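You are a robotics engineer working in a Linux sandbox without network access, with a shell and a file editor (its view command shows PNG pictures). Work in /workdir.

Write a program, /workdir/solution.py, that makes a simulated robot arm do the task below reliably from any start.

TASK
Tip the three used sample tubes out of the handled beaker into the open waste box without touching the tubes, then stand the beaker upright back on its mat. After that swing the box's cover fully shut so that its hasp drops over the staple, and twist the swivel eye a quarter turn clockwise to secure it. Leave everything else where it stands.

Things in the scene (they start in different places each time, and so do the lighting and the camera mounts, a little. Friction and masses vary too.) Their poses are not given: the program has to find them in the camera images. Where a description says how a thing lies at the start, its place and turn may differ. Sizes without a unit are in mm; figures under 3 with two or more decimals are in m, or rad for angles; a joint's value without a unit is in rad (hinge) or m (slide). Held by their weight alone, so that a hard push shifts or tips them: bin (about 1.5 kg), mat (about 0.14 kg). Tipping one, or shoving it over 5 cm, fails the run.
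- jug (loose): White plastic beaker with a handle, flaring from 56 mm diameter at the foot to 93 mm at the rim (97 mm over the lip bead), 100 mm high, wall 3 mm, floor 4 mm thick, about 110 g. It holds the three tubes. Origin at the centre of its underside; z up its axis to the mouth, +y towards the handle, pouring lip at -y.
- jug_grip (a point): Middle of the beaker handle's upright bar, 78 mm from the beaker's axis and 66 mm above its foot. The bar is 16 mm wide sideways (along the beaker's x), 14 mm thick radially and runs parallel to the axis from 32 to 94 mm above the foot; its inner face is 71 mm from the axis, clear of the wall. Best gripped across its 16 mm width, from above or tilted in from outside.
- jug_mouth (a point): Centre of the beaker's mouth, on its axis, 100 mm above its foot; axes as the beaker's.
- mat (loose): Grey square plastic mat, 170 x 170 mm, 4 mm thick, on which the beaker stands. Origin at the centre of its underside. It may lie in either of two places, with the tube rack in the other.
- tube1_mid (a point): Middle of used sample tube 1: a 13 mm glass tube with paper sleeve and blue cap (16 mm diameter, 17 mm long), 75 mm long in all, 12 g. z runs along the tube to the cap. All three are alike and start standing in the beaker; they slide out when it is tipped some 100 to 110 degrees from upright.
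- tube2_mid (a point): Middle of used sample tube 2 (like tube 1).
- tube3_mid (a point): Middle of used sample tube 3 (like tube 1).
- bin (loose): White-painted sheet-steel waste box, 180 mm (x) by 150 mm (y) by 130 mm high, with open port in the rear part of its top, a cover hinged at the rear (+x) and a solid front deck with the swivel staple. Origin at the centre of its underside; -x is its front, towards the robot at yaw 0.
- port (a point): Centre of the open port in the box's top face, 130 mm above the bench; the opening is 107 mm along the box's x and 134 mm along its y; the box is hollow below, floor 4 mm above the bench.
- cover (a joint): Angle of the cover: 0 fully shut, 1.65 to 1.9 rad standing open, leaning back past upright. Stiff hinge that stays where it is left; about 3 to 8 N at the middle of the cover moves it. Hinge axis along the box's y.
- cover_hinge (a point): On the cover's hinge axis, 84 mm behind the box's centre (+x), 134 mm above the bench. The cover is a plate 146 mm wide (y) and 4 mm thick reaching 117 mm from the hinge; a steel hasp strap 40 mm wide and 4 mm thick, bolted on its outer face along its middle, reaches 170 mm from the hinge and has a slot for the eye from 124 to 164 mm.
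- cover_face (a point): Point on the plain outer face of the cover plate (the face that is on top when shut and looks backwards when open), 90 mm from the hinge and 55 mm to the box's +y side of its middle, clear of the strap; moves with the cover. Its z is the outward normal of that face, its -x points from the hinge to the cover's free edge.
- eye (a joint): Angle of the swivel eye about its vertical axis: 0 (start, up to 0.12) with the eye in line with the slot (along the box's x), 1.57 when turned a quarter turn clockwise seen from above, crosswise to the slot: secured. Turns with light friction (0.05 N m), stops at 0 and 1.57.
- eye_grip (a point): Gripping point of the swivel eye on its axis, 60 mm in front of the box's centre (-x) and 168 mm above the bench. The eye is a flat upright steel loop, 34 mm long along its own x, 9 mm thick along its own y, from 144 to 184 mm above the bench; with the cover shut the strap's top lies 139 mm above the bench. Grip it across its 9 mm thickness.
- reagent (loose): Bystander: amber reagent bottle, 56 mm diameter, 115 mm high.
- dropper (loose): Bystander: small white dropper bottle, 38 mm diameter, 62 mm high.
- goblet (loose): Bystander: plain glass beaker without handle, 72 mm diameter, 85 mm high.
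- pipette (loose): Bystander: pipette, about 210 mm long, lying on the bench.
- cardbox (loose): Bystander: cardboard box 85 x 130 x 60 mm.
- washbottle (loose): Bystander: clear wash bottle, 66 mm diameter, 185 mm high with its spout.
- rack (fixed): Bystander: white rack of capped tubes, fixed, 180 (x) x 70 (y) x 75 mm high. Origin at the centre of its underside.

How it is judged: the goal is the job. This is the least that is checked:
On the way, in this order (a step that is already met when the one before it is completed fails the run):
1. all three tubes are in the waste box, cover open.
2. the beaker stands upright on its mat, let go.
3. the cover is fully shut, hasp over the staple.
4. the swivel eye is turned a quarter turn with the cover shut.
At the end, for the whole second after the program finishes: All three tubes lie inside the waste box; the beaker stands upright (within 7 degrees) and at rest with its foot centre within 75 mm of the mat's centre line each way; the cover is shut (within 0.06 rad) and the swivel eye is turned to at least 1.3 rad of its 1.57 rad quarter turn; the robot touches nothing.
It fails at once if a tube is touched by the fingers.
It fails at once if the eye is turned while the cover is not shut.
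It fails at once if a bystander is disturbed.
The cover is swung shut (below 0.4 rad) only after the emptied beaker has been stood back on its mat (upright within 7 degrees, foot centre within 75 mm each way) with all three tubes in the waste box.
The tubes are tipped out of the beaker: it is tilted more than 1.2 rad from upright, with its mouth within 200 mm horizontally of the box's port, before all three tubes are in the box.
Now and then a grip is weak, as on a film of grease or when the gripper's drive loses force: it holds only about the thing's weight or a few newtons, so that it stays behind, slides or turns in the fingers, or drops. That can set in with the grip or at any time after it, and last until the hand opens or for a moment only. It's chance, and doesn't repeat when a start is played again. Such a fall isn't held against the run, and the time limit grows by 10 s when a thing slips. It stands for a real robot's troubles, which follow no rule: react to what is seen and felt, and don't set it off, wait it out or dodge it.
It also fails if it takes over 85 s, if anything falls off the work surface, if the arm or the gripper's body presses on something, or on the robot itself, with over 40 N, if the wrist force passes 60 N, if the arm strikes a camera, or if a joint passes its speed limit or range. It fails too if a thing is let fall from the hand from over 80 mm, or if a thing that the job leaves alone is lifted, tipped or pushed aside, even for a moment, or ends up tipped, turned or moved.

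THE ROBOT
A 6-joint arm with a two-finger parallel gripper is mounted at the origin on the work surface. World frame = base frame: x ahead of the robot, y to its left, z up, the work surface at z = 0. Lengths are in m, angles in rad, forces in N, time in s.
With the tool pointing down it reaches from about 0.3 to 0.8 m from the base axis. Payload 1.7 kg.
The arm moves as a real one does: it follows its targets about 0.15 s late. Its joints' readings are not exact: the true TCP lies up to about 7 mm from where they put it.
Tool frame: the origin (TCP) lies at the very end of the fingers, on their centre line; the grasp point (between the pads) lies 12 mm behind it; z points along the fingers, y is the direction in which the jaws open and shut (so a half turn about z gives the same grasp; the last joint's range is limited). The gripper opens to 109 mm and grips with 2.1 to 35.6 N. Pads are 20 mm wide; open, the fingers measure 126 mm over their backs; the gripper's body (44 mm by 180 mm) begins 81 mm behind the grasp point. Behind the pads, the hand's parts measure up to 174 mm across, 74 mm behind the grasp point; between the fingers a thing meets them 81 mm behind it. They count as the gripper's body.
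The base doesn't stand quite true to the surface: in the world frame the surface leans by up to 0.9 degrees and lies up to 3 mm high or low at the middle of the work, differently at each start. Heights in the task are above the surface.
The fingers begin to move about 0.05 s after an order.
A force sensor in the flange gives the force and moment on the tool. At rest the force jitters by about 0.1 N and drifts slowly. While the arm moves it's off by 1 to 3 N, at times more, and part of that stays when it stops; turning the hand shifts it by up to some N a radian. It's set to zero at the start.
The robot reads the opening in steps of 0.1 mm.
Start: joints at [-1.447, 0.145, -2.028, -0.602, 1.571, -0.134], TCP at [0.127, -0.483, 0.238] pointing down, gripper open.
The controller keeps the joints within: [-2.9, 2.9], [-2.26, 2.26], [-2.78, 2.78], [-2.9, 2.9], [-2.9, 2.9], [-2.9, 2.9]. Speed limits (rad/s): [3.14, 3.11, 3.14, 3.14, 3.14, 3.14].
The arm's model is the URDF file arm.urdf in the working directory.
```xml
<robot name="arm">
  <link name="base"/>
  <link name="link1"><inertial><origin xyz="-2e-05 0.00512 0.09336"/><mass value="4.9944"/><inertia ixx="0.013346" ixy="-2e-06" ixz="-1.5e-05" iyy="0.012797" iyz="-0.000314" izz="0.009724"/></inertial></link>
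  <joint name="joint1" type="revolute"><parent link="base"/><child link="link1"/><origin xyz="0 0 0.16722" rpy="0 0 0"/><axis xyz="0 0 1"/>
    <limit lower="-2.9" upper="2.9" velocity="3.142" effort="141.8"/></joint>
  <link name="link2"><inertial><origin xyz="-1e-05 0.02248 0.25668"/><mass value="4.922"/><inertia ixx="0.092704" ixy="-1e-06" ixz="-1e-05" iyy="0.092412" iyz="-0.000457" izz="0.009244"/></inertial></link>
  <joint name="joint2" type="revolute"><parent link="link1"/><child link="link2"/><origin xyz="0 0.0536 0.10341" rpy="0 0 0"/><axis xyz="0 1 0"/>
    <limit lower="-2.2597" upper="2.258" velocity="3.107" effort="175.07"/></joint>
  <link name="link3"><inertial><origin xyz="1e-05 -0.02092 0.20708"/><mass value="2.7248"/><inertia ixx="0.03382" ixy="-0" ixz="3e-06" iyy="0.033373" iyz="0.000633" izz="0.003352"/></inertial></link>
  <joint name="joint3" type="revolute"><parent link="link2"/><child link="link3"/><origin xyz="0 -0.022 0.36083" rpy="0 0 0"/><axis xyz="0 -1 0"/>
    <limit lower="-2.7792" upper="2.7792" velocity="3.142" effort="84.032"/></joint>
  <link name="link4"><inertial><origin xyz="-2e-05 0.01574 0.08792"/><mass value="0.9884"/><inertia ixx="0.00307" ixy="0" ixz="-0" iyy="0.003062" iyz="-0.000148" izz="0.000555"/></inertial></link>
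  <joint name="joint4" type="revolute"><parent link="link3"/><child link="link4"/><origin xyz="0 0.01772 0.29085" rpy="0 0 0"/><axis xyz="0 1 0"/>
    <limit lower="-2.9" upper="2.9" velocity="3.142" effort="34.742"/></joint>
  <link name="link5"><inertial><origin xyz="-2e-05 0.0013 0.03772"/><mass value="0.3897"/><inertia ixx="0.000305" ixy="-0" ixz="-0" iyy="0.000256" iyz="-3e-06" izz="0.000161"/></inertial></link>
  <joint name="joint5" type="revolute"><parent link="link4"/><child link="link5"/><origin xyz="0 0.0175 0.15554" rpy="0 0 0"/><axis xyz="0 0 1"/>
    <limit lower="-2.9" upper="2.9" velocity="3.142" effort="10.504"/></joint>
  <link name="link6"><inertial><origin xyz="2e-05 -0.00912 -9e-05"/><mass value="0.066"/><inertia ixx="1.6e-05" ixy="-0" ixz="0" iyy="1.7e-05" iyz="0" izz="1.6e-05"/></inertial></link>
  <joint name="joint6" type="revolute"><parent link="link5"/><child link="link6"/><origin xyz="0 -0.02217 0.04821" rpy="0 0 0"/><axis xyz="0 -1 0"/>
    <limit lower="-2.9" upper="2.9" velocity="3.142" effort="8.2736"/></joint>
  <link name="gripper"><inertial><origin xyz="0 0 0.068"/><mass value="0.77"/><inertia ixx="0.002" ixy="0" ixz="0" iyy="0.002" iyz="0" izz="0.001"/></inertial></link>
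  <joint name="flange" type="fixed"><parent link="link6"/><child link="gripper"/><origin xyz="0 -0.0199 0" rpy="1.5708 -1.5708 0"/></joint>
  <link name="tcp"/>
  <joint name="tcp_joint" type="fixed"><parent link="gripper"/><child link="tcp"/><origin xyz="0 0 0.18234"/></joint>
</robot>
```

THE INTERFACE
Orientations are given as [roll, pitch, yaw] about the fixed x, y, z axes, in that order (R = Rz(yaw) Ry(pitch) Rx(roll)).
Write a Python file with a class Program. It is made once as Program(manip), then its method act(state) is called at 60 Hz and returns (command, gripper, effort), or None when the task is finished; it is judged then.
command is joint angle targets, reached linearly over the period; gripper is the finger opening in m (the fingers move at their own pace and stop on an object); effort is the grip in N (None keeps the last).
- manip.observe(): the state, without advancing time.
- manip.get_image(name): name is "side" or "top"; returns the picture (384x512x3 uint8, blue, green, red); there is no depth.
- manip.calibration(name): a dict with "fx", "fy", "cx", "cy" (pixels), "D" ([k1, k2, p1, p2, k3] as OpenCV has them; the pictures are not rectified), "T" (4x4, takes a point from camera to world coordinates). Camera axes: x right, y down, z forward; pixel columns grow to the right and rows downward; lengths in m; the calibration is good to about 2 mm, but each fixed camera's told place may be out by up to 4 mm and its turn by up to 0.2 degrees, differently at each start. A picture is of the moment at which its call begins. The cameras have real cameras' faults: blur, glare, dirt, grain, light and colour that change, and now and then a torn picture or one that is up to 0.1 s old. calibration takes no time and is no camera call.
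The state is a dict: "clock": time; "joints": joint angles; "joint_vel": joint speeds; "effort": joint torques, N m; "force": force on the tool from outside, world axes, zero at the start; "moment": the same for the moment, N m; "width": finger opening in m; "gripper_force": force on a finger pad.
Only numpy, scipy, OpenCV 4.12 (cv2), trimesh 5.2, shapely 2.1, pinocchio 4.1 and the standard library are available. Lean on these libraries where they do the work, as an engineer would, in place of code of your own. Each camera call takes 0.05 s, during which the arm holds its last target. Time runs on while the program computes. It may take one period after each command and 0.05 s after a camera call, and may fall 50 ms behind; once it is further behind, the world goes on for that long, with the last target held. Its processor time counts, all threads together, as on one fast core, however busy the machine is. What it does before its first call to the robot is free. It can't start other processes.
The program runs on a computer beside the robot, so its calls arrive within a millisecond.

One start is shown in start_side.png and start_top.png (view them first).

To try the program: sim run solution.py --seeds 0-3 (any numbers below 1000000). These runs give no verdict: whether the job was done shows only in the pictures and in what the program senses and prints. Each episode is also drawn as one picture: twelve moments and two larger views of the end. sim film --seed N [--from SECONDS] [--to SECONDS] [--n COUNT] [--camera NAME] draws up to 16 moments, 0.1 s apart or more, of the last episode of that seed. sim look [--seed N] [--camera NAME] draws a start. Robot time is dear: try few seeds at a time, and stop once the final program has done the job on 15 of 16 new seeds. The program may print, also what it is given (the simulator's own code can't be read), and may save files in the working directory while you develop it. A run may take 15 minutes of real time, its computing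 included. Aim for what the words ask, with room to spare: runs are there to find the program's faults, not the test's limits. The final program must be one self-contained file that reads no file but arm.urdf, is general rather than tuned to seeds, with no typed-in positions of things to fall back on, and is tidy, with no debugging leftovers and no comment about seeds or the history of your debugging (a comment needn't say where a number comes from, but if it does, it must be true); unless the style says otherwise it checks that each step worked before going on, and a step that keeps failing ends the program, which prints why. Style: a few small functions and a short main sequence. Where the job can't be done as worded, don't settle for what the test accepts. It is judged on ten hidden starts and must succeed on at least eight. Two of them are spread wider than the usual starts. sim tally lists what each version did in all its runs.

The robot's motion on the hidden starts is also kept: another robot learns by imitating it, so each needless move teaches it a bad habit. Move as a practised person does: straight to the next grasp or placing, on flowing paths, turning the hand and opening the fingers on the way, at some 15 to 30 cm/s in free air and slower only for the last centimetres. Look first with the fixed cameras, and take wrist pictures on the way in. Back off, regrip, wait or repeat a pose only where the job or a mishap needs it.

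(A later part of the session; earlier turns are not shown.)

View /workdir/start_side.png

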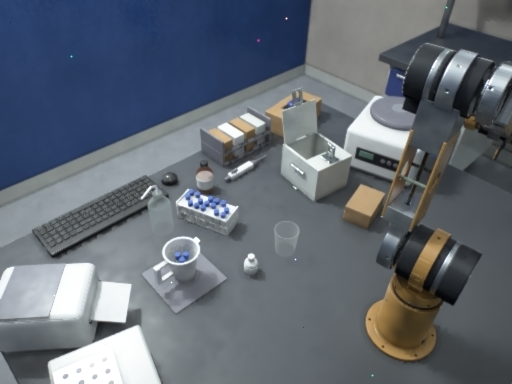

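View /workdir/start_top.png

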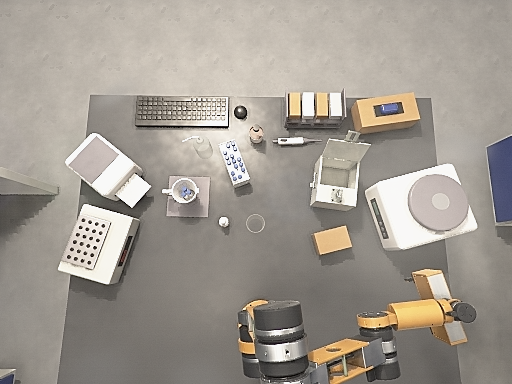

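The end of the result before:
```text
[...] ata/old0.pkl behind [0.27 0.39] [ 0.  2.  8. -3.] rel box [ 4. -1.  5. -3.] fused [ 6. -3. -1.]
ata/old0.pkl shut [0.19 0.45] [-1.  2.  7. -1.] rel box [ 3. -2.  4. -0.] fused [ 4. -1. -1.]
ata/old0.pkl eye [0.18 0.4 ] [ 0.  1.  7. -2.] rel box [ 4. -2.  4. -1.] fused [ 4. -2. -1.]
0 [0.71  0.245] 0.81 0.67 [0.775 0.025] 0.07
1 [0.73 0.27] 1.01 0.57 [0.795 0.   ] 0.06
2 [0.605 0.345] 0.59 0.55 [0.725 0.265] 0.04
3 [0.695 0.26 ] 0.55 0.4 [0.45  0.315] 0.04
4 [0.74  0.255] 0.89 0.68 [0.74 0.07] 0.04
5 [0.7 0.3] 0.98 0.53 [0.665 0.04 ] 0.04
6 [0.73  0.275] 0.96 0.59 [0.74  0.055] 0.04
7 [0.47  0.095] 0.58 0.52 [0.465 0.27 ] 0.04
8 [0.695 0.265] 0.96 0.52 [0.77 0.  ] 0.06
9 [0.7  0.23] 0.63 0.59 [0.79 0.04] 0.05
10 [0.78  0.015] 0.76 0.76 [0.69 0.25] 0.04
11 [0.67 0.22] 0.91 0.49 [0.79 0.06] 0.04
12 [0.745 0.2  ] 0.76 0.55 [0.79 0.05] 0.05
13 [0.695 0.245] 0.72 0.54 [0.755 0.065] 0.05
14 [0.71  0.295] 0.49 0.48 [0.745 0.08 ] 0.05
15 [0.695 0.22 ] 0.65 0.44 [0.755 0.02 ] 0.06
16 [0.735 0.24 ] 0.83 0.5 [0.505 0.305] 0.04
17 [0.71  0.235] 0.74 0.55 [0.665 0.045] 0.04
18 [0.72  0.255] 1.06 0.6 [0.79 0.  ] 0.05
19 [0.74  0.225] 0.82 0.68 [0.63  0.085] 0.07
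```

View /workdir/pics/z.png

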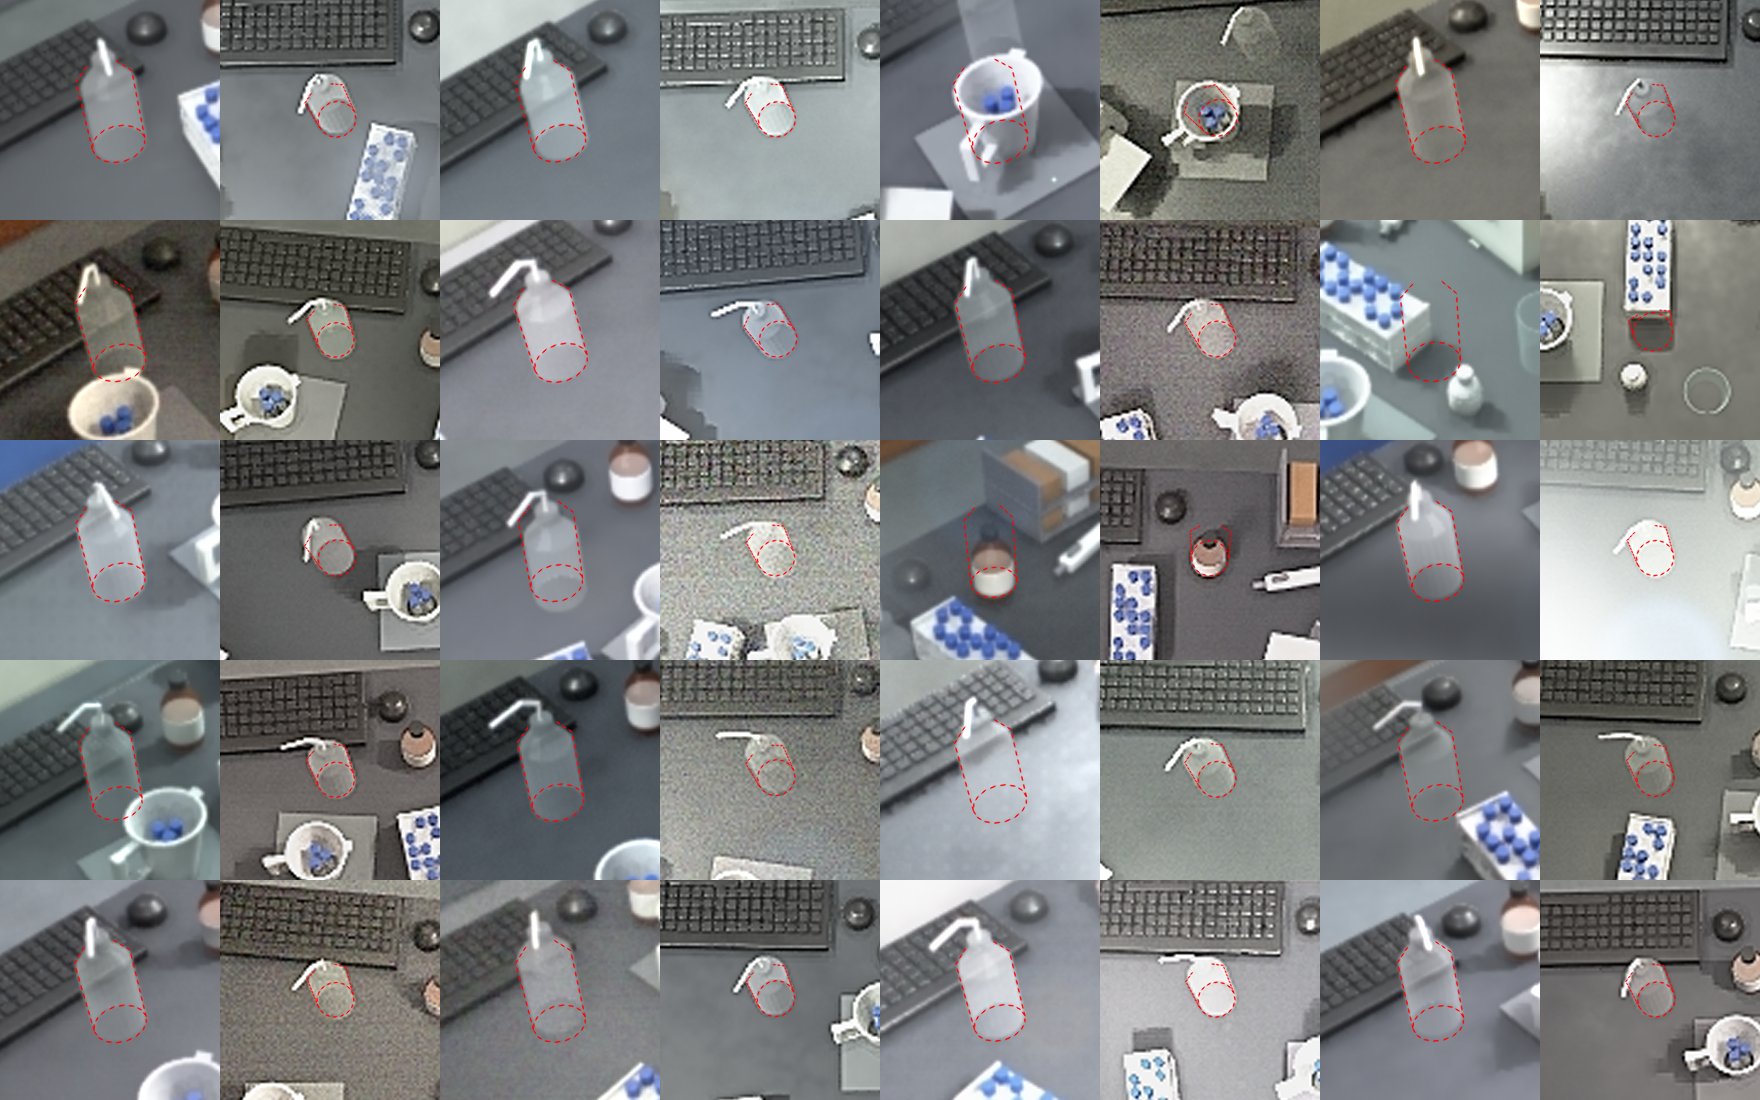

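```bash
cd /workdir; cat > solution.py <<'E'
"""Tip the tubes into the waste box, stand the beaker back, shut the cover and turn the eye.

Things are found by matching their outlines to the edges in both cameras' pictures.
The job is a generator that yields one command per control period.
"""
import itertools
from collections import deque

import cv2
import numpy as np
import pinocchio as pin
from scipy.spatial.transform import Rotation

cv2.setNumThreads(1)
inv, norm = np.linalg.inv, np.linalg.norm
X, Y, Z = np.eye(3)

MAT_TOP = 0.004
HOLD = np.array([0, 0.076, 0.072])      # beaker frame: where the pads hold the handle
TOE = np.array([0, -0.028, 0])          # beaker frame: the foot's edge under the lip
HINGE = np.array([0.084, 0, 0.134])     # box frame
EYE = np.array([-0.06, 0, 0.157])       # box frame: the fingertips when gripping the eye
STRAP_TOP = 0.139
FAST = 0.27                             # m/s in free air
TRIES = 3


class Failure(Exception):
    """The job cannot go on."""


class Slip(Exception):
    """The beaker no longer sits in the fingers as it was gripped."""


# ---------------------------------------------------------------- geometry

def pose(position=(0, 0, 0), turn=(0, 0, 0)):
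    """4x4 pose(s) from position(s) and rotation vector(s)."""
    position, turn = np.broadcast_arrays(position, turn)
    T = np.tile(np.eye(4), position.shape[:-1] + (1, 1))
    T[..., :3, :3] = Rotation.from_rotvec(np.array(turn, float)).as_matrix()
    T[..., :3, 3] = position
    return T


def apply(T, points):
    return np.asarray(points) @ T[:3, :3].T + T[:3, 3]


def raised(T, height):
    return pose(height * Z) @ T


def between(A, B, share):
    return pose(share * (B - A)[:3, 3]) @ A @ pose(turn=share * pin.log3(A[:3, :3].T @ B[:3, :3]))


def grid(xs, ys, zs):
    return np.stack(np.meshgrid(xs, ys, zs), -1).reshape(-1, 3)


# ---------------------------------------------------------------- outlines, as short edges [edge, end, xyz]

def line(*corners, step=0.008):
    runs = [np.linspace(a, b, 2 + int(norm(np.subtract(a, b)) / step)) for a, b in itertools.pairwise(corners)]
    return np.vstack([np.stack([r[:-1], r[1:]], 1) for r in runs])


def ring(radius, z, n=32):
    return line(*[(radius * np.cos(a), radius * np.sin(a), z) for a in np.linspace(0, 2 * np.pi, n + 1)], step=1)


def rectangle(x0, x1, y, z, step=0.008):
    return line((x0, -y, z), (x1, -y, z), (x1, y, z), (x0, y, z), (x0, -y, z), step=step)


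JUG = np.vstack([ring(0.0485, 0.099), ring(0.028, 0)]
                + [line((-0.008, 0.085, z), (0.008, 0.085, z)) for z in (0.032, 0.094)]
                + [line((x, 0.045, top), (x, y, top), (x, y, bottom), (x, 0.036, bottom))
                   for x in (-0.008, 0.008) for y, top, bottom in ((0.085, 0.094, 0.032), (0.071, 0.084, 0.042))])
PORT = rectangle(-0.025, 0.082, 0.067, 0.13)
COVER = np.vstack([line((0, -0.073, 0), (-0.117, -0.073, 0), (-0.117, 0.073, 0), (0, 0.073, 0)),
                   rectangle(-0.17, -0.117, 0.02, 0.003)])
BOTTLE = np.vstack([ring(0.033, 0, 12), line((0.01, 0, 0.183), (0.06, 0, 0.168), step=0.02)])


def unhidden(edges, camera, inside):
    """The edges whose line of sight misses the solid inside(x, y, z); camera is in the thing's frame."""
    middle = edges.mean(1)
    sight = middle + np.linspace(0.003, 0.15, 30)[:, None, None] * (camera - middle)
    return edges[~inside(*sight.T).any(1)]


def jug_edges(camera):
    def inside(x, y, z):
        handle = (abs(x) < 0.008) & (y > 0) & (y < 0.085) & (abs(z - 0.063) < 0.031)
        gap = (y < 0.071) & (abs(z - 0.063) < 0.021)
        return (np.hypot(x, y) < 0.027 + 0.185 * z) & (z > 0) & (z < 0.099) | handle & ~gap

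    spread = np.arccos(np.clip((0.028 + 0.185 * camera[2]) / norm(camera[:2]), -1, 1))
    sides = [np.array([np.cos(a), np.sin(a), 0]) for a in np.arctan2(camera[1], camera[0]) + [-spread, spread]]
    return unhidden(np.vstack([JUG] + [line(0.028 * s, 0.0455 * s + 0.095 * Z) for s in sides]), camera, inside)


def block_edges(camera, a, b, z0, z1):
    edges = [rectangle(-a, a, b, z) for z in (z0, z1)] + [line((x, y, z0), (x, y, z1)) for x in (-a, a) for y in (-b, b)]
    return unhidden(np.vstack(edges), camera, lambda x, y, z: (abs(x) < a) & (abs(y) < b) & (z > z0) & (z < z1))


def box_edges(camera):
    return np.vstack([block_edges(camera, 0.09, 0.075, 0, 0.13), PORT])


def hand_edges(camera):
    return block_edges(camera, 0.022, 0.09, -0.181, -0.101)


def bottle_edges(camera):
    side = np.cross(Z, camera) / norm(camera[:2])
    flanks = [line(0.033 * s, 0.033 * s + 0.115 * Z, 0.014 * s + 0.14 * Z, step=0.02) for s in (side, -side)]
    return np.vstack([BOTTLE] + flanks)


# ---------------------------------------------------------------- seeing

class View:
    """One camera's picture as a field of edge directions, which the lighting hardly affects."""

    def __init__(self, manip, name, shots=1):
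        self.cal = manip.calibration(name)
        self.origin = self.cal["T"][:3, 3]
        self.image = np.mean([manip.get_image(name) for _ in range(shots)], axis=0, dtype=np.float32)
        grey = cv2.GaussianBlur(cv2.cvtColor(self.image, cv2.COLOR_BGR2GRAY), None, 0.8)
        gx, gy = cv2.Scharr(grey, -1, 1, 0), cv2.Scharr(grey, -1, 0, 1)
        size = cv2.magnitude(gx, gy) + 1e-3
        scale = size * (size + 3 * np.median(size[::4, ::4]) + 0.8 * grey)
        self.fields = {0: cv2.merge([(gy * gy - gx * gx) / scale, -2 * gx * gy / scale])}

    def without(self, earlier):
        """Drop the edges that an earlier view has too, leaving those of what has moved."""
        now, then = (v.fields[0].view(np.complex64) for v in (self, earlier))
        self.fields = {0: self.fields[0] * np.clip(1 - (then / (now + 1e-6)).real, 0, 1)}
        return self

    def outline(self, model, T):
        return model(apply(inv(T), self.origin))

    def project(self, points, poses):
        """Pixel columns and rows, [pose, point]."""
        M, c = np.float32(inv(self.cal["T"]) @ poses), self.cal
        x, y, z = np.moveaxis(M[:, :3, :3] @ np.float32(points.T) + M[:, :3, 3:], 1, 0)
        x, y = x / z, y / z
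        gain = 1 + float(c["D"][0]) * (x * x + y * y)
        return float(c["fx"]) * gain * x + float(c["cx"]), float(c["fy"]) * gain * y + float(c["cy"])

    def match(self, edges, poses, blur=0):
        """For each pose, how well the edges lie along the picture's (-1 to 1)."""
        if blur not in self.fields:
            self.fields[blur] = cv2.GaussianBlur(self.fields[0], None, blur)
        (u0, v0), (u1, v1) = (self.project(edges[:, end], poses.reshape(-1, 4, 4)) for end in (0, 1))
        seen = cv2.remap(self.fields[blur], (u0 + u1) / 2, (v0 + v1) / 2, cv2.INTER_LINEAR)
        du, dv = u1 - u0, v1 - v0
        length = np.sqrt(du * du + dv * dv) + 1e-6
        along = (seen[..., 0] * (du * du - dv * dv) + seen[..., 1] * 2 * du * dv) / length
        return (along.sum(1) / length.sum(1)).reshape(poses.shape[:-2])


def peaks(views, edges, spots, yaws, blur, count):
    """The best few distinct upright poses among the given spots and yaws."""
    poses = pose(spots) @ pose(turn=np.outer(yaws, Z))[:, None]
    scores = np.concatenate([sum(v.match(edges, batch, blur) for v in views) for batch in poses])
    poses = poses.reshape(-1, 4, 4)
    for _ in range(count):
        T = poses[scores.argmax()]
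        scores[norm(poses[:, :3, 3] - T[:3, 3], axis=1) < 0.025] = -1
        yield T


def best_yaw(views, model, T, steps):
    poses = T @ pose(turn=np.outer(np.arange(steps) * 2 * np.pi / steps, Z))
    return max(poses, key=lambda P: sum(v.match(v.outline(model, P), P, 0.7) for v in views))


def refine(views, model, T, reach=0.012):
    """Score and pose of the best match near T. Each camera fits its own shift, as its told place is a little off."""
    edges = [v.outline(model, T) for v in views]
    places, R = np.tile(T[:3, 3], (len(views), 1)), pose(-T[:3, 3]) @ T
    for size, blur in ((reach, 1.5), (reach / 3, 0.7), (0.002, 0), (0.001, 0)):
        shifts = size * grid(np.linspace(-1, 1, 5), np.linspace(-1, 1, 5), 0)
        turns = pose(turn=np.outer(np.linspace(-10, 10, 7) * size, Z)) @ R
        scores = np.array([v.match(e, pose(p + shifts) @ turns[:, None], blur) for v, e, p in zip(views, edges, places)])
        best = scores.max(2).sum(0).argmax()
        R, places = turns[best], places + shifts[scores[:, best].argmax(1)]
    # The point nearest to the lines of sight and, more loosely, to the expected height.
    rays = [(p - v.origin) / norm(p - v.origin) for v, p in zip(views, places)]
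    weights = [np.eye(3) - np.outer(r, r) + 0.6 * np.outer(Z, Z) for r in rays]
    place = np.linalg.solve(sum(weights), sum(w @ p for w, p in zip(weights, places)))
    return scores[:, best].max(1).mean(), pose(place) @ R


def best_fit(views, model, guesses, least):
    """The best refined guess, or None if even that scores under least."""
    score, T = max((refine(views, model, T) for T in guesses), key=lambda fit: fit[0])
    return T if score > least else None


def bench(step, z=0):
    spots = grid(np.arange(0.25, 0.85, step), np.arange(-0.5, 0.5, step), z)
    return spots[abs(norm(spots, axis=1) - 0.58) < 0.27]


def find_jug(views):
    rims = peaks(views, ring(0.047, 0.1, 24), bench(0.007, MAT_TOP), [0], 1, 3)
    return best_fit(views, jug_edges, [best_yaw(views, jug_edges, T, 40) for T in rims], 0.28)


def find_box(views):
    top = np.vstack([rectangle(-0.09, 0.09, 0.075, 0.13), PORT, apply(pose(HINGE, 1.77 * Y), COVER)])[::4]
    return best_fit(views, box_edges, peaks(views, top, bench(0.012), np.linspace(-0.75, 0.75, 11), 1.5, 3), 0.3)


def find_bottle(views, jug):
    """Where the wash bottle stands: the one bystander tall enough to meet the hand or the lifted beaker."""
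    spots = bench(0.007)
    spots = spots[abs(norm(spots - jug[:3, 3], axis=1) - 0.3) < 0.2]
    feet = peaks(views, views[0].outline(bottle_edges, jug), spots, [0], 0.7, 4)
    return best_fit(views, bottle_edges, [best_yaw(views, bottle_edges, T, 20) for T in feet], -1)[:3, 3]


def cover_angle(views, box):
    angles, shifts = np.arange(1.5, 2.05, 0.02), np.linspace(-0.008, 0.008, 5)
    boxes = pose(grid(shifts, shifts, 0)) @ box
    seen = [boxes[v.match(v.outline(box_edges, box), boxes).argmax()] for v in views]
    return angles[sum(v.match(COVER, T @ pose(HINGE, np.outer(angles, Y)), 0.7) for v, T in zip(views, seen)).argmax()]


def cap_blue(view, jug):
    """How much bluer than the rest of the beaker's mouth its bluest cap-sized patch is."""
    spots = grid(np.linspace(-0.036, 0.036, 25), np.linspace(-0.036, 0.036, 25), 0.075)
    patch = cv2.remap(view.image, *view.project(spots, jug[None]), cv2.INTER_LINEAR).reshape(25, 25, 3)
    blue, _, red = cv2.blur(patch, (4, 4)).reshape(-1, 3)[norm(spots[:, :2], axis=1) < 0.036].T
    tint = (blue - red) / (blue + red + 10)
    return tint.max() - np.median(tint)


def pitched(jug, pitch):
    """The beaker turned lip-down about the pads."""
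    return jug @ pose(HOLD, pitch * X) @ pose(-HOLD)


def pitch_in_hand(views, jug):
    """How far the beaker has turned in the fingers from pose jug; 0 unless another pitch matches clearly better."""
    pitches, steps = np.arange(-7, 12) * 0.13, (-0.005, 0, 0.005)
    scores = [np.mean([v.match(v.outline(jug_edges, T), pose(grid(steps, steps, 0) @ v.cal["T"][:3, :3].T) @ T).max()
                       for v in views]) for T in (pitched(jug, p) for p in pitches)]
    best = np.argmax(scores + 0.04 * (abs(pitches) < 0.2))
    return pitches[best] * (abs(pitches[best]) > 0.2)


# ---------------------------------------------------------------- planning

ARM = pin.buildModelFromUrdf("arm.urdf")
DATA, TCP = ARM.createData(), ARM.getFrameId("tcp")
LOWEST, HIGHEST = ARM.lowerPositionLimit + 0.04, ARM.upperPositionLimit - 0.04
HIGHEST[2] = -0.2                       # the elbow stays bent
DOWN = pose(turn=np.pi * X)
HAND = grid((-0.022, 0.022), np.linspace(-0.09, 0.09, 7), np.linspace(-0.18, -0.09, 10))


def fk(q):
    pin.framesForwardKinematics(ARM, DATA, np.asarray(q))
    return DATA.oMf[TCP].homogeneous


def ik(T, q):
    """Joints near q that reach T, or come close to it at their limits."""
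    for _ in range(20):
        error = pin.log6(inv(fk(q)) @ T).vector
        if norm(error) < 5e-5:
            break
        J = pin.computeFrameJacobian(ARM, DATA, q, TCP)
        step = J.T @ np.linalg.solve(J @ J.T + 1e-4 * np.eye(6), error)
        J[:, (q + step > HIGHEST) & (q >= HIGHEST) | (q + step < LOWEST) & (q <= LOWEST)] = 0
        step = J.T @ np.linalg.solve(J @ J.T + 1e-4 * np.eye(6), error)
        q = np.clip(q + step * min(1, 0.5 / (abs(step).max() + 1e-9)), LOWEST, HIGHEST)
    return q


def strain(T, q, wrist_height=0):
    """Cost of reaching T: high near the joints' limits, infinite out of reach or with the wrist too low."""
    q = ik(T, q)
    missed = abs(fk(q) - T).max() > 1e-3
    if missed or DATA.oMi[4].translation[2] < 0.16 or DATA.oMi[6].translation[2] < wrist_height:
        return np.inf
    return 0.02 / (min((HIGHEST - q).min(), (q - LOWEST).min()) + 0.01)


def joint_path(q, legs, blend=0.5):
    """60 Hz joint targets along straight legs (pose, speed), with rounded corners and a soft start and end."""
    qs, times, A = [q], [0], fk(q)
    for B, speed in legs:
        length, angle = norm((B - A)[:3, 3]), norm(pin.log3(A[:3, :3].T @ B[:3, :3]))
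        n = 1 + int(length / 0.04 + angle / 0.15)
        for i in range(n):
            qs.append(ik(between(A, B, (i + 1) / n), qs[-1]))
            times.append(times[-1] + max(length / speed / n, angle / 1.2 / n, abs(qs[-1] - qs[-2]).max() / 1.6))
        A = B
    window, ticks = np.hanning(round(60 * blend)), np.arange(0.05 - blend, times[-1] + blend - 0.02, 1 / 60)
    return np.transpose([np.convolve(np.interp(ticks, times, j), window / window.sum(), "valid") for j in np.transpose(qs)])


def pour_poses(box, heading, roll):
    """The beaker from beside the box to tipped 120 degrees, the rim's lowest point dipping into the port."""
    stages = ((0.13, 0.2, 0.6), (0.045, 0.185, 1.1), (0.02, 0.16, 1.4), (0.016, 0.13, 1.7), (0.016, 0.122, 1.85), (0.016, 0.122, 2.09))
    return [box @ pose(0.018 * X, heading * Z) @ pose((0, y, z), tilt * X) @ pose((0, 0.0485, -0.1), roll * Z)
            for y, z, tilt in stages]


def plan_pour(jug, box, bottle):
    """The hand's pose on the handle and the beaker's poses in the pour that suit the arm's reach best.

    Leaning the hand outwards, pouring a little askew and rolling the handle towards the robot all ease the pour.
    """
    options, best = [], (np.inf,)
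    for lean, flip in itertools.product(np.arange(0.3, 1, 0.1), (np.pi / 2, -np.pi / 2)):
        grip = pose(HOLD, -lean * X) @ DOWN @ pose(0.012 * Z, flip * Z)
        body = apply(jug @ grip, HAND) - bottle
        room = np.hypot(norm(body[:, :2], axis=1), 4 * np.maximum(body[:, 2] - 0.185, 0)).min()
        cost = strain(raised(jug @ grip, 0.02), np.array([0.5, 0.8, -1.5, -0.6, 1.1, flip + 0.3]))
        cost += abs(lean - 0.6) + 20 * max(0.075 - room, 0)
        options += [(cost + 0.2 * roll + 0.5 * abs(heading), grip, flip, heading, roll)
                    for heading in (-0.3, -0.15, 0, 0.15) for roll in (0, 0.25, 0.5, 0.75)]
    for cost, grip, flip, heading, roll in sorted(options, key=lambda option: option[0]):
        if cost + 0.1 >= best[0]:
            break
        poses = pour_poses(box, heading, roll)
        cost += strain(poses[-1] @ grip, np.array([-0.8, 0.6, -1.2, 0.9, 2.4, flip - 1.2]), 0.23)
        if cost < best[0]:
            best = cost, grip, poses
    if best[0] == np.inf:
        raise Failure("no grip on the handle lets the arm reach the pour")
    return best[1:]


def around(A, B, bottle):
    """A pose to pass through if the beaker's straight way from A to B would come near the bottle."""
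    way = (B - A)[:2, 3]
    share = (bottle - A[:3, 3])[:2] @ way / (way @ way)
    via = between(A, B, share)
    away = (via[:3, 3] - bottle) * (1, 1, 0)
    return [pose(away * (0.14 / norm(away) - 1)) @ via] if 0 < share < 1 and norm(away) < 0.12 else []


# ---------------------------------------------------------------- the job

class Program:
    def __init__(self, manip):
        self.manip, self.job = manip, self.run()
        self.opening, self.effort = 0.05, 35
        self.felt = deque(maxlen=30)

    def act(self, state):
        self.state, self.hand = state, fk(state["joints"])
        self.felt.append((state["clock"], *state["moment"]))
        try:
            return next(self.job, None)
        except Failure as why:
            print("Stopped:", why)
            return None

    def run(self):
        self.q = np.array(self.state["joints"])
        self.survey()
        yield from self.empty_beaker()
        yield from self.shut_cover()
        yield from self.turn_eye()

    # Sensing

    def look(self, shots=1):
        return [View(self.manip, name, shots) for name in ("side", "top")]

    def survey(self):
        for _ in range(TRIES):
            views = self.look(2)
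            self.home, self.box = find_jug(views), find_box(views)
            if self.home is not None and self.box is not None:
                self.first = dict(zip(("side", "top"), views))
                self.bottle, self.cover = find_bottle(views, self.home), cover_angle(views, self.box)
                return
        raise Failure("the beaker or the waste box is not to be seen")

    def moment(self, ago=0.0):
        """The wrist moment some seconds ago, averaged over 0.05 s."""
        clock, *parts = np.transpose(self.felt)
        return np.array([np.interp(clock[-1] - ago - np.arange(4) / 60, clock, p).mean() for p in parts])

    def gripping(self, width):
        return abs(self.state["width"] - width) < 0.002 and self.state["gripper_force"] > 0.5 * self.effort

    def pitch(self, cameras=("side", "top")):
        views = [View(self.manip, name).without(self.first[name]) for name in cameras]
        return pitch_in_hand(views, self.hand @ inv(self.grip))

    # Moving

    def hold(self, seconds):
        for _ in range(round(60 * seconds)):
            yield self.q, self.opening, self.effort

    def move(self, *legs, until=lambda: False, blend=0.5):
        """Returns whether until() cut the move short."""
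        for self.q in joint_path(self.q, legs, blend):
            yield self.q, self.opening, self.effort
            if until():
                return True
        return False

    def jaws(self, opening, effort):
        self.opening, self.effort, before = opening, effort, np.inf
        yield from self.hold(0.08)
        for _ in range(30):
            before = self.state["width"]
            yield from self.hold(0.07)
            if abs(self.state["width"] - before) < 0.0005:
                return

    # The beaker

    def empty_beaker(self):
        jug, full = self.home, True
        for attempt in range(TRIES):
            self.grip, pour = plan_pour(jug, self.box, self.bottle)
            yield from self.take_handle(jug @ self.grip, attempt == 0)
            above = raised(self.home, 0.135)
            route = [T @ self.grip for T in (above, *around(above, pour[0], self.bottle), *pour)]
            try:
                yield from self.pour_and_return(route if full else route[:1])
            except Slip as why:
                print("Slip:", why)
                yield from self.stand_slipped_beaker(route)
            yield from self.jaws(0.05, 35)
            jug, full = yield from self.inspect_beaker()
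            if not full and norm((jug - self.home)[:2, 3]) < 0.045:
                return
        raise Failure("the beaker could not be emptied and stood back on its mat")

    def take_handle(self, grasp, from_start):
        legs = [(raised(grasp, 0.025), 0.2), (grasp, 0.08)]
        if norm((grasp - self.hand)[:2, 3]) > 0.02:
            legs.insert(0, (raised(grasp, 0.135), FAST))
        if from_start:
            via = between(self.hand, grasp, 0.4)
            via[:3, 3] = apply(self.box, (-0.13, 0, 0.25))
            legs.insert(0, (via, FAST))
        yield from self.move(*legs)
        yield from self.jaws(0, 35)

    def pour_and_return(self, route):
        if not self.gripping(0.016):
            raise Slip("the handle is not held")
        start, place = fk(self.q), self.home @ self.grip
        speeds = ([FAST] * 3 + [0.2, 0.14, 0.1, 0.06, 0.06])[-len(route):] if len(route) > 1 else [FAST]
        yield from self.carry([(raised(start, 0.015), 0.06), (raised(start, 0.135), 0.2), *zip(route, speeds)],
                              "side", lambda jug: jug[2, 2] < np.cos(1.0))
        yield from self.hold(0.4)
        if self.pitch():
            raise Slip("the beaker turned in the fingers during the pour")
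        yield from self.carry([(T, 0.22) for T in route[::-1]] + [(raised(place, 0.015), 0.18), (place, 0.04)],
                              "top", lambda jug: norm((jug - self.home)[:3, 3]) < 0.135)
        yield from self.hold(0.1)

    def carry(self, legs, camera, time_to_glance):
        """Move with the beaker, glancing at it once; a jolt or a doubtful glance stops the arm for a proper look."""
        glanced = False
        for command in self.move(*legs):
            yield command
            jug = self.hand @ inv(self.grip)
            doubt = jug[2, 3] > 0.03 and norm(self.moment() - 2 * self.moment(0.1) + self.moment(0.2)) > 0.2
            if not glanced and time_to_glance(jug):
                glanced, doubt = True, doubt or self.pitch([camera])
            if doubt:
                yield from self.hold(0.45)
            if not self.gripping(0.016) or doubt and self.pitch():
                raise Slip("the beaker moved in the fingers")

    def stand_slipped_beaker(self, route):
        """Bring the beaker back, rest the edge of its foot on the mat and let it pivot upright in slack fingers."""
        place = self.home @ self.grip
        if self.state["width"] < 0.005 or self.hand[2, 3] < place[2, 3] + 0.005:
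            return
        passed = [T for T in route[1:] if T[:3, 2] @ place[:3, 2] > self.hand[:3, 2] @ place[:3, 2]]
        yield from self.move(*[(raised(T, 0.035), 0.18) for T in [fk(self.q), *passed[::-1]]], (route[0], 0.18))
        yield from self.hold(0.4)
        pitch = self.pitch()
        arc = [pose(self.home[:3, :3] @ (apply(pose(TOE, p * X), HOLD - TOE) - HOLD)) @ place
               for p in np.linspace(max(pitch, 0), 0, 8)]
        yield from self.move((raised(arc[0], 0.03), 0.15))
        yield from self.hold(0.3)
        free = self.moment()
        yield from self.move((raised(arc[0], -0.008), 0.03), until=lambda: norm(self.moment() - free) > 0.09)
        yield from self.jaws(0, 2.5)
        sunk = self.hand[2, 3] - arc[0][2, 3]
        yield from self.move(*[(raised(T, h - 0.003), 0.06) for T, h in zip(arc, np.linspace(sunk, 0, 8))])
        yield from self.hold(0.2)

    def inspect_beaker(self):
        """The released beaker's pose and whether tubes are left in it."""
        views = self.look()
        jug = best_fit(views[1:], jug_edges, [self.home], 0.6 * refine([self.first["top"]], jug_edges, self.home)[0])
        if jug is None:
            yield from self.move((raised(self.hand, max(0.22 - self.hand[2, 3], 0)), 0.2))
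            views = self.look(2)
            jug = find_jug(views)
        if jug is None:
            raise Failure("the beaker has fallen and does not stand upright on the bench")
        return jug, cap_blue(views[1], jug) > 0.4 * cap_blue(self.first["top"], self.home)

    # The box

    def shut_cover(self):
        """Push the hasp over by its end, where the least force is needed, sliding inwards to press it home."""
        def on_strap(angle, radius, side=0.0):
            tip = apply(pose(HINGE, angle * Y), (-radius, side, 0.005)) + 0.008 * X
            return self.box @ pose(tip, -lean * np.clip(angle - 0.4, 0, 1) * Y) @ DOWN

        back = pose(self.box[:3, 0] * (0.022 - 0.17 * np.cos(self.cover)))
        for lean in (0, 0.15, 0.3, 0.45):
            if strain(back @ on_strap(1.57, 0.152), np.array([-0.5, 0.6, -1.2, -0.3, 1.6, -0.4])) < 0.1:
                break
        arc = [(on_strap(a, r), 0.13) for a, r in ((1.57, 0.152), (1.3, 0.149), (1.05, 0.143), (0.8, 0.132), (0.5, 0.112), (0.06, 0.098))]
        yield from self.move((raised(self.hand, max(0.21 - self.hand[2, 3], 0)), 0.2), (back @ on_strap(1.57, 0.152, 0.12), FAST),
                             (back @ on_strap(1.57, 0.152), 0.2), until=self.narrow_fingers)
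        free = self.state["force"][2]
        stopped = yield from self.move(*arc, (raised(on_strap(0, 0.098), -0.02), 0.025), until=lambda: self.state["force"][2] - free > 10)
        self.q = np.array(self.state["joints"])
        if not stopped or self.hand[2, 3] - self.box[2, 3] > STRAP_TOP + 0.014:
            raise Failure("the cover did not come down on the box")

    def narrow_fingers(self):
        if self.hand[2, 3] > 0.16:
            self.opening = 0.014

    def find_eye(self, level):
        """The grasp on the eye, from hand and box in one picture, so that the camera's and the arm's errors cancel."""
        views, hand = [View(self.manip, "top")], raised(self.hand, -level)
        box = raised(self.box, -self.box[2, 3])
        box = best_fit(views, box_edges, box @ pose(np.outer((0, -0.02, -0.04), X)), 0.1)
        seen = best_fit(views, hand_edges, [hand], 0.15)
        if box is None or seen is None:
            box, seen = raised(self.box, -self.box[2, 3]), hand
        return pose((self.hand - seen)[:3, 3]) @ box @ pose(EYE) @ DOWN

    def turn_eye(self):
        self.opening, angle = 0.04, 0.05
        grasp = self.find_eye(self.hand[2, 3] - STRAP_TOP)
        legs = [(raised(self.hand, 0.018), 0.1)]
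        for _ in range(TRIES):
            yield from self.move(*legs, (grasp @ pose(turn=angle * Z), 0.12), blend=0.35)
            yield from self.jaws(0, 15)
            if self.gripping(0.009):
                yield from self.move((grasp @ pose(turn=1.55 * Z), 0.1), blend=0.35)
                yield from self.hold(0.2)
                angle = 0.9
            turned = angle > 0.1 and self.gripping(0.009)
            yield from self.jaws(0.04, 15)
            if turned:
                yield from self.move((raised(fk(self.q), 0.06), 0.2), blend=0.35)
                return
            legs = []
        raise Failure("the eye could not be gripped and turned")
E
cat > dev/off.py <<'E'
import sys,pickle,time; sys.path.insert(0,'.')
from solution import *
np.set_printoptions(precision=3,suppress=True,linewidth=200)
class M:
    def __init__(s,d): s.d=d; s.i=0
    def calibration(s,n): return s.d[n+'_cal']
    def get_image(s,n): s.i+=1; return s.d[n][s.i%len(s.d[n])]
if __name__=='__main__':
  for i in range(20):
    p=Program(M(pickle.load(open(f'data/s{i}.pkl','rb')))); t=time.process_time(); p.survey(); t1=time.process_time()
    G,P=plan_pour(p.home,p.box,p.bottle); t2=time.process_time()
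    q=np.array([-1.447, 0.145, -2.028, -0.602, 1.571, -0.134]); via=between(fk(q),p.home@G,.4); via[:3,3]=apply(p.box,(-.13,0,.25))
    a=joint_path(q,[(via,.3),(raised(p.home@G,.135),.3),(p.home@G,.3)]); t3=time.process_time(); b=joint_path(a[-1],[(T@G,.2) for T in [raised(p.home,.135)]+P]); t4=time.process_time()
    print(i,p.home[:3,3],p.box[:3,3],p.bottle[:2],'%.2f blue %.2f lean %.1f'%(p.cover,cap_blue(p.first['top'],p.home),np.arccos(-G[2,2])),a[-1,5].round(1),b[-1].round(2),'err %.3f %.3f'%(abs(fk(a[-1])-p.home@G).max(),abs(fk(b[-1])-P[-1]@G).max()),len(around(raised(p.home,.135),P[0],p.bottle)),np.round([t1-t,t2-t1,t4-t3],2))
E
OMP_NUM_THREADS=1 python3 dev/off.py
```

```text
0 [0.35  0.298 0.004] [ 0.54  -0.286 -0.001] [0.374 0.052] 1.72 blue 0.13 lean 0.7 2.0 [-0.97  0.94 -0.74  1.22  2.68 -0.2 ] err 0.000 0.000 0 [3.98 0.12 0.02]
1 [0.409 0.361 0.006] [ 0.578 -0.148  0.001] [0.73  0.269] 1.72 blue 0.12 lean 0.6 2.6 [-0.74  1.1  -0.44  1.56  2.67 -0.39] err 0.000 0.000 0 [3.7  0.09 0.01]
2 [0.591 0.338 0.004] [ 0.47  -0.211 -0.   ] [ 0.402 -0.019] 1.78 blue 0.27 lean 0.6 1.8 [-0.89  1.04 -0.5   1.48  2.42  0.09] err 0.000 0.000 0 [2.09 0.01 0.01]
3 [0.4   0.352 0.004] [ 0.439 -0.191  0.001] [0.419 0.038] 1.86 blue 0.18 lean 0.6 2.5 [-0.85  1.05 -0.48  1.51  2.26  0.07] err 0.000 0.000 1 [2.72 0.01 0.01]
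4 [0.598 0.34  0.004] [ 0.47  -0.115 -0.   ] [0.743 0.255] 1.76 blue 0.23 lean 0.6 1.7 [-0.78  0.77 -1.02  1.2   2.53  0.12] err 0.000 0.000 0 [2.49 0.01 0.01]
5 [0.65  0.047 0.004] [ 0.551 -0.167  0.   ] [0.698 0.301] 1.72 blue 0.21 lean 0.6 1.9 [-0.78  1.04 -0.51  1.46  2.61 -0.11] err 0.000 0.000 0 [2.5  0.02 0.01]
6 [0.554 0.171 0.005] [ 0.439 -0.219  0.001] [0.729 0.277] 1.90 blue 0.21 lean 0.6 2.3 [-0.9   1.1  -0.36  1.57  2.29  0.07] err 0.000 0.000 0 [3.56 0.01 0.01]
7 [0.454 0.268 0.005] [ 0.572 -0.181  0.001] [ 0.376 -0.003] 1.86 blue 0.20 lean 0.7 1.6 [-0.77  0.91 -0.74  1.15  2.64  0.09] err 0.000 0.000 0 [0.9  0.07 0.02]
8 [0.592 0.123 0.004] [ 0.475 -0.247  0.   ] [0.695 0.268] 1.70 blue 0.24 lean 0.6 2.0 [-0.98  1.01 -0.62  1.48  2.47 -0.4 ] err 0.000 0.000 0 [0.83 0.09 0.01]
9 [0.518 0.181 0.002] [ 0.411 -0.299 -0.002] [0.692 0.231] 1.70 blue 0.13 lean 0.6 1.9 [-1.11  1.03 -0.58  1.5   2.34 -0.41] err 0.000 0.000 0 [0.8  0.07 0.01]
10 [0.536 0.365 0.003] [ 0.463 -0.13  -0.001] [0.69  0.249] 1.70 blue 0.25 lean 0.6 2.4 [-0.8   0.81 -0.96  1.24  2.48  0.1 ] err 0.000 0.000 0 [0.82 0.02 0.02]
11 [ 0.586 -0.029  0.005] [ 0.423 -0.288  0.   ] [0.785 0.056] 1.76 blue 0.05 lean 0.6 1.4 [-1.08  0.99 -0.61  1.44  2.4  -0.15] err 0.000 0.000 0 [0.93 0.01 0.01]
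12 [0.59  0.225 0.004] [ 0.504 -0.158  0.001] [0.742 0.2  ] 1.84 blue 0.23 lean 0.6 2.0 [-0.78  1.02 -0.53  1.45  2.49  0.11] err 0.000 0.000 0 [2.46 0.01 0.01]
13 [0.458 0.289 0.004] [ 0.55  -0.236 -0.   ] [0.698 0.245] 1.78 blue 0.13 lean 0.6 2.3 [-0.87  1.13 -0.34  1.54  2.65 -0.09] err 0.000 0.000 0 [3.07 0.06 0.01]
14 [ 0.569 -0.033  0.005] [ 0.425 -0.308  0.001] [ 0.377 -0.305] 1.84 blue 0.16 lean 0.7 1.7 [-1.12  1.08 -0.5   1.52  2.33 -0.61] err 0.000 0.000 0 [3.5  0.14 0.01]
15 [ 0.604 -0.002  0.003] [ 0.439 -0.184 -0.002] [ 0.831 -0.071] 1.64 blue 0.23 lean 0.6 1.7 [-0.9   0.85 -0.89  1.28  2.42  0.09] err 0.000 0.000 0 [2.95 0.02 0.01]
16 [0.5   0.303 0.005] [ 0.397 -0.282  0.002] [0.732 0.241] 1.82 blue 0.24 lean 0.6 1.9 [-1.07  1.03 -0.52  1.51  2.26 -0.16] err 0.000 0.000 0 [1.77 0.02 0.02]
17 [0.653 0.043 0.008] [ 0.408 -0.282  0.002] [0.714 0.234] 1.88 blue 0.24 lean 0.6 1.5 [-1.06  1.06 -0.45  1.54  2.28 -0.16] err 0.000 0.000 0 [2.52 0.02 0.01]
18 [0.575 0.057 0.004] [ 0.535 -0.249 -0.001] [0.723 0.253] 1.74 blue 0.22 lean 0.6 1.3 [-0.93  1.06 -0.53  1.51  2.66 -0.39] err 0.000 0.000 0 [4.53 0.03 0.01]
19 [0.621 0.076 0.005] [ 0.489 -0.223  0.001] [0.74  0.227] 1.78 blue 0.22 lean 0.6 1.7 [-0.93  0.95 -0.69  1.38  2.53 -0.12] err 0.000 0.000 0 [1.92 0.01 0.01]
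```

```bash
cd /workdir; python3 - <<'E'
s=open('solution.py').read()
s=s.replace('''BOTTLE = np.vstack([ring(0.033, 0, 12), line((0.01, 0, 0.183), (0.06, 0, 0.168), step=0.02)])''','''SPOUT = line((0.012, 0, 0.181), (0.055, 0, 0.168))''')
s=s.replace("np.vstack([BOTTLE] + flanks)","np.vstack([ring(0.033, 0, 12)] + flanks)")
a=s.index("    spots = bench(0.007)\n");b=s.index("def cover_angle")
s=s[:a]+'''    def score(T):
        spouts = T @ pose(turn=np.outer(np.arange(0, 6.28, 0.2), Z))
        spout = np.min([v.match(SPOUT, spouts, 1.5) for v in views], axis=0).max()
        return 2 * spout + sum(v.match(v.outline(bottle_edges, T), T, 0.7) for v in views)

    spots = bench(0.007)
    spots = spots[norm(spots - jug[:3, 3], axis=1) > 0.1]
    return max(peaks(views, views[0].outline(bottle_edges, jug), spots, [0], 0.7, 16), key=score)[:3, 3]


'''+s[b:]
s=s.replace("    return 0.02 / (min(","    return 0.07 / -q[2] + 0.02 / (min(")
open('solution.py','w').write(s)
E
OMP_NUM_THREADS=1 python3 dev/off.py
```

```text
0 [0.35  0.298 0.004] [ 0.54  -0.286 -0.001] [0.712 0.249] 1.72 blue 0.13 lean 0.7 2.0 [-0.97  0.94 -0.74  1.22  2.68 -0.2 ] err 0.000 0.000 0 [0.95 0.23 0.02]
1 [0.409 0.361 0.006] [ 0.578 -0.148  0.001] [0.726 0.27 ] 1.72 blue 0.12 lean 0.6 2.6 [-0.74  1.1  -0.44  1.56  2.67 -0.39] err 0.000 0.000 0 [0.84 0.32 0.01]
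2 [0.591 0.338 0.004] [ 0.47  -0.211 -0.   ] [ 0.53  -0.486] 1.78 blue 0.27 lean 0.6 1.8 [-0.94  0.87 -0.86  1.3   2.51 -0.13] err 0.000 0.000 0 [1.64 0.02 0.02]
3 [0.4   0.352 0.004] [ 0.439 -0.191  0.001] [ 0.537 -0.5  ] 1.86 blue 0.18 lean 0.6 2.5 [-0.91  0.89 -0.81  1.35  2.35 -0.15] err 0.000 0.000 0 [4.74 0.04 0.01]
4 [0.598 0.34  0.004] [ 0.47  -0.115 -0.   ] [0.74  0.249] 1.76 blue 0.23 lean 0.6 1.7 [-0.78  0.77 -1.02  1.2   2.53  0.12] err 0.000 0.000 0 [3.07 0.01 0.01]
5 [0.65  0.047 0.004] [ 0.551 -0.167  0.   ] [0.698 0.298] 1.72 blue 0.21 lean 0.6 1.9 [-0.78  1.04 -0.51  1.46  2.61 -0.11] err 0.000 0.000 0 [3.02 0.04 0.01]
6 [0.554 0.171 0.005] [ 0.439 -0.219  0.001] [0.733 0.277] 1.90 blue 0.21 lean 0.6 2.3 [-0.95  0.92 -0.75  1.38  2.37 -0.15] err 0.000 0.000 0 [3.22 0.03 0.01]
7 [0.454 0.268 0.005] [ 0.572 -0.181  0.001] [ 0.516 -0.465] 1.86 blue 0.20 lean 0.7 1.6 [-0.77  0.91 -0.74  1.15  2.64  0.09] err 0.000 0.000 0 [3.9  0.16 0.01]
8 [0.592 0.123 0.004] [ 0.475 -0.247  0.   ] [0.691 0.27 ] 1.70 blue 0.24 lean 0.6 2.0 [-0.98  1.01 -0.62  1.48  2.47 -0.4 ] err 0.000 0.000 0 [2.94 0.2  0.01]
9 [0.518 0.181 0.002] [ 0.411 -0.299 -0.002] [0.684 0.235] 1.70 blue 0.13 lean 0.6 1.9 [-1.11  1.03 -0.58  1.5   2.34 -0.41] err 0.000 0.000 0 [1.46 0.32 0.04]
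10 [0.536 0.365 0.003] [ 0.463 -0.13  -0.001] [0.691 0.249] 1.70 blue 0.25 lean 0.6 2.4 [-0.8   0.81 -0.96  1.24  2.48  0.1 ] err 0.000 0.000 0 [0.83 0.01 0.01]
11 [ 0.586 -0.029  0.005] [ 0.423 -0.288  0.   ] [0.67  0.221] 1.76 blue 0.05 lean 0.6 1.4 [-1.08  0.99 -0.61  1.44  2.4  -0.15] err 0.000 0.000 0 [0.81 0.04 0.01]
12 [0.59  0.225 0.004] [ 0.504 -0.158  0.001] [0.74 0.2 ] 1.84 blue 0.23 lean 0.6 2.0 [-0.78  1.02 -0.53  1.45  2.49  0.11] err 0.000 0.000 0 [0.73 0.02 0.01]
13 [0.458 0.289 0.004] [ 0.55  -0.236 -0.   ] [0.698 0.242] 1.78 blue 0.13 lean 0.7 2.3 [-0.89  0.93 -0.75  1.23  2.65 -0.22] err 0.000 0.000 0 [0.96 0.27 0.02]
14 [ 0.569 -0.033  0.005] [ 0.425 -0.308  0.001] [ 0.383 -0.381] 1.84 blue 0.16 lean 0.6 1.7 [-1.13  0.98 -0.67  1.45  2.44 -0.4 ] err 0.000 0.000 0 [0.95 0.24 0.01]
15 [ 0.604 -0.002  0.003] [ 0.439 -0.184 -0.002] [0.698 0.221] 1.64 blue 0.23 lean 0.5 1.7 [-0.9   0.98 -0.69  1.5   2.43 -0.02] err 0.000 0.000 0 [0.78 0.1  0.02]
16 [0.5   0.303 0.005] [ 0.397 -0.282  0.002] [0.733 0.235] 1.82 blue 0.24 lean 0.6 1.9 [-1.13  0.93 -0.77  1.41  2.34 -0.41] err 0.000 0.000 0 [0.96 0.04 0.01]
17 [0.653 0.043 0.008] [ 0.408 -0.282  0.002] [0.712 0.235] 1.88 blue 0.24 lean 0.6 1.5 [-1.11  0.95 -0.74  1.43  2.36 -0.41] err 0.000 0.000 0 [1.54 0.11 0.01]
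18 [0.575 0.057 0.004] [ 0.535 -0.249 -0.001] [0.726 0.256] 1.74 blue 0.22 lean 0.6 1.3 [-0.93  1.06 -0.53  1.51  2.66 -0.39] err 0.000 0.000 0 [3.26 0.14 0.01]
19 [0.621 0.076 0.005] [ 0.489 -0.223  0.001] [0.747 0.221] 1.78 blue 0.22 lean 0.6 1.7 [-0.93  0.95 -0.69  1.38  2.53 -0.12] err 0.000 0.000 0 [3.71 0.04 0.01]
```

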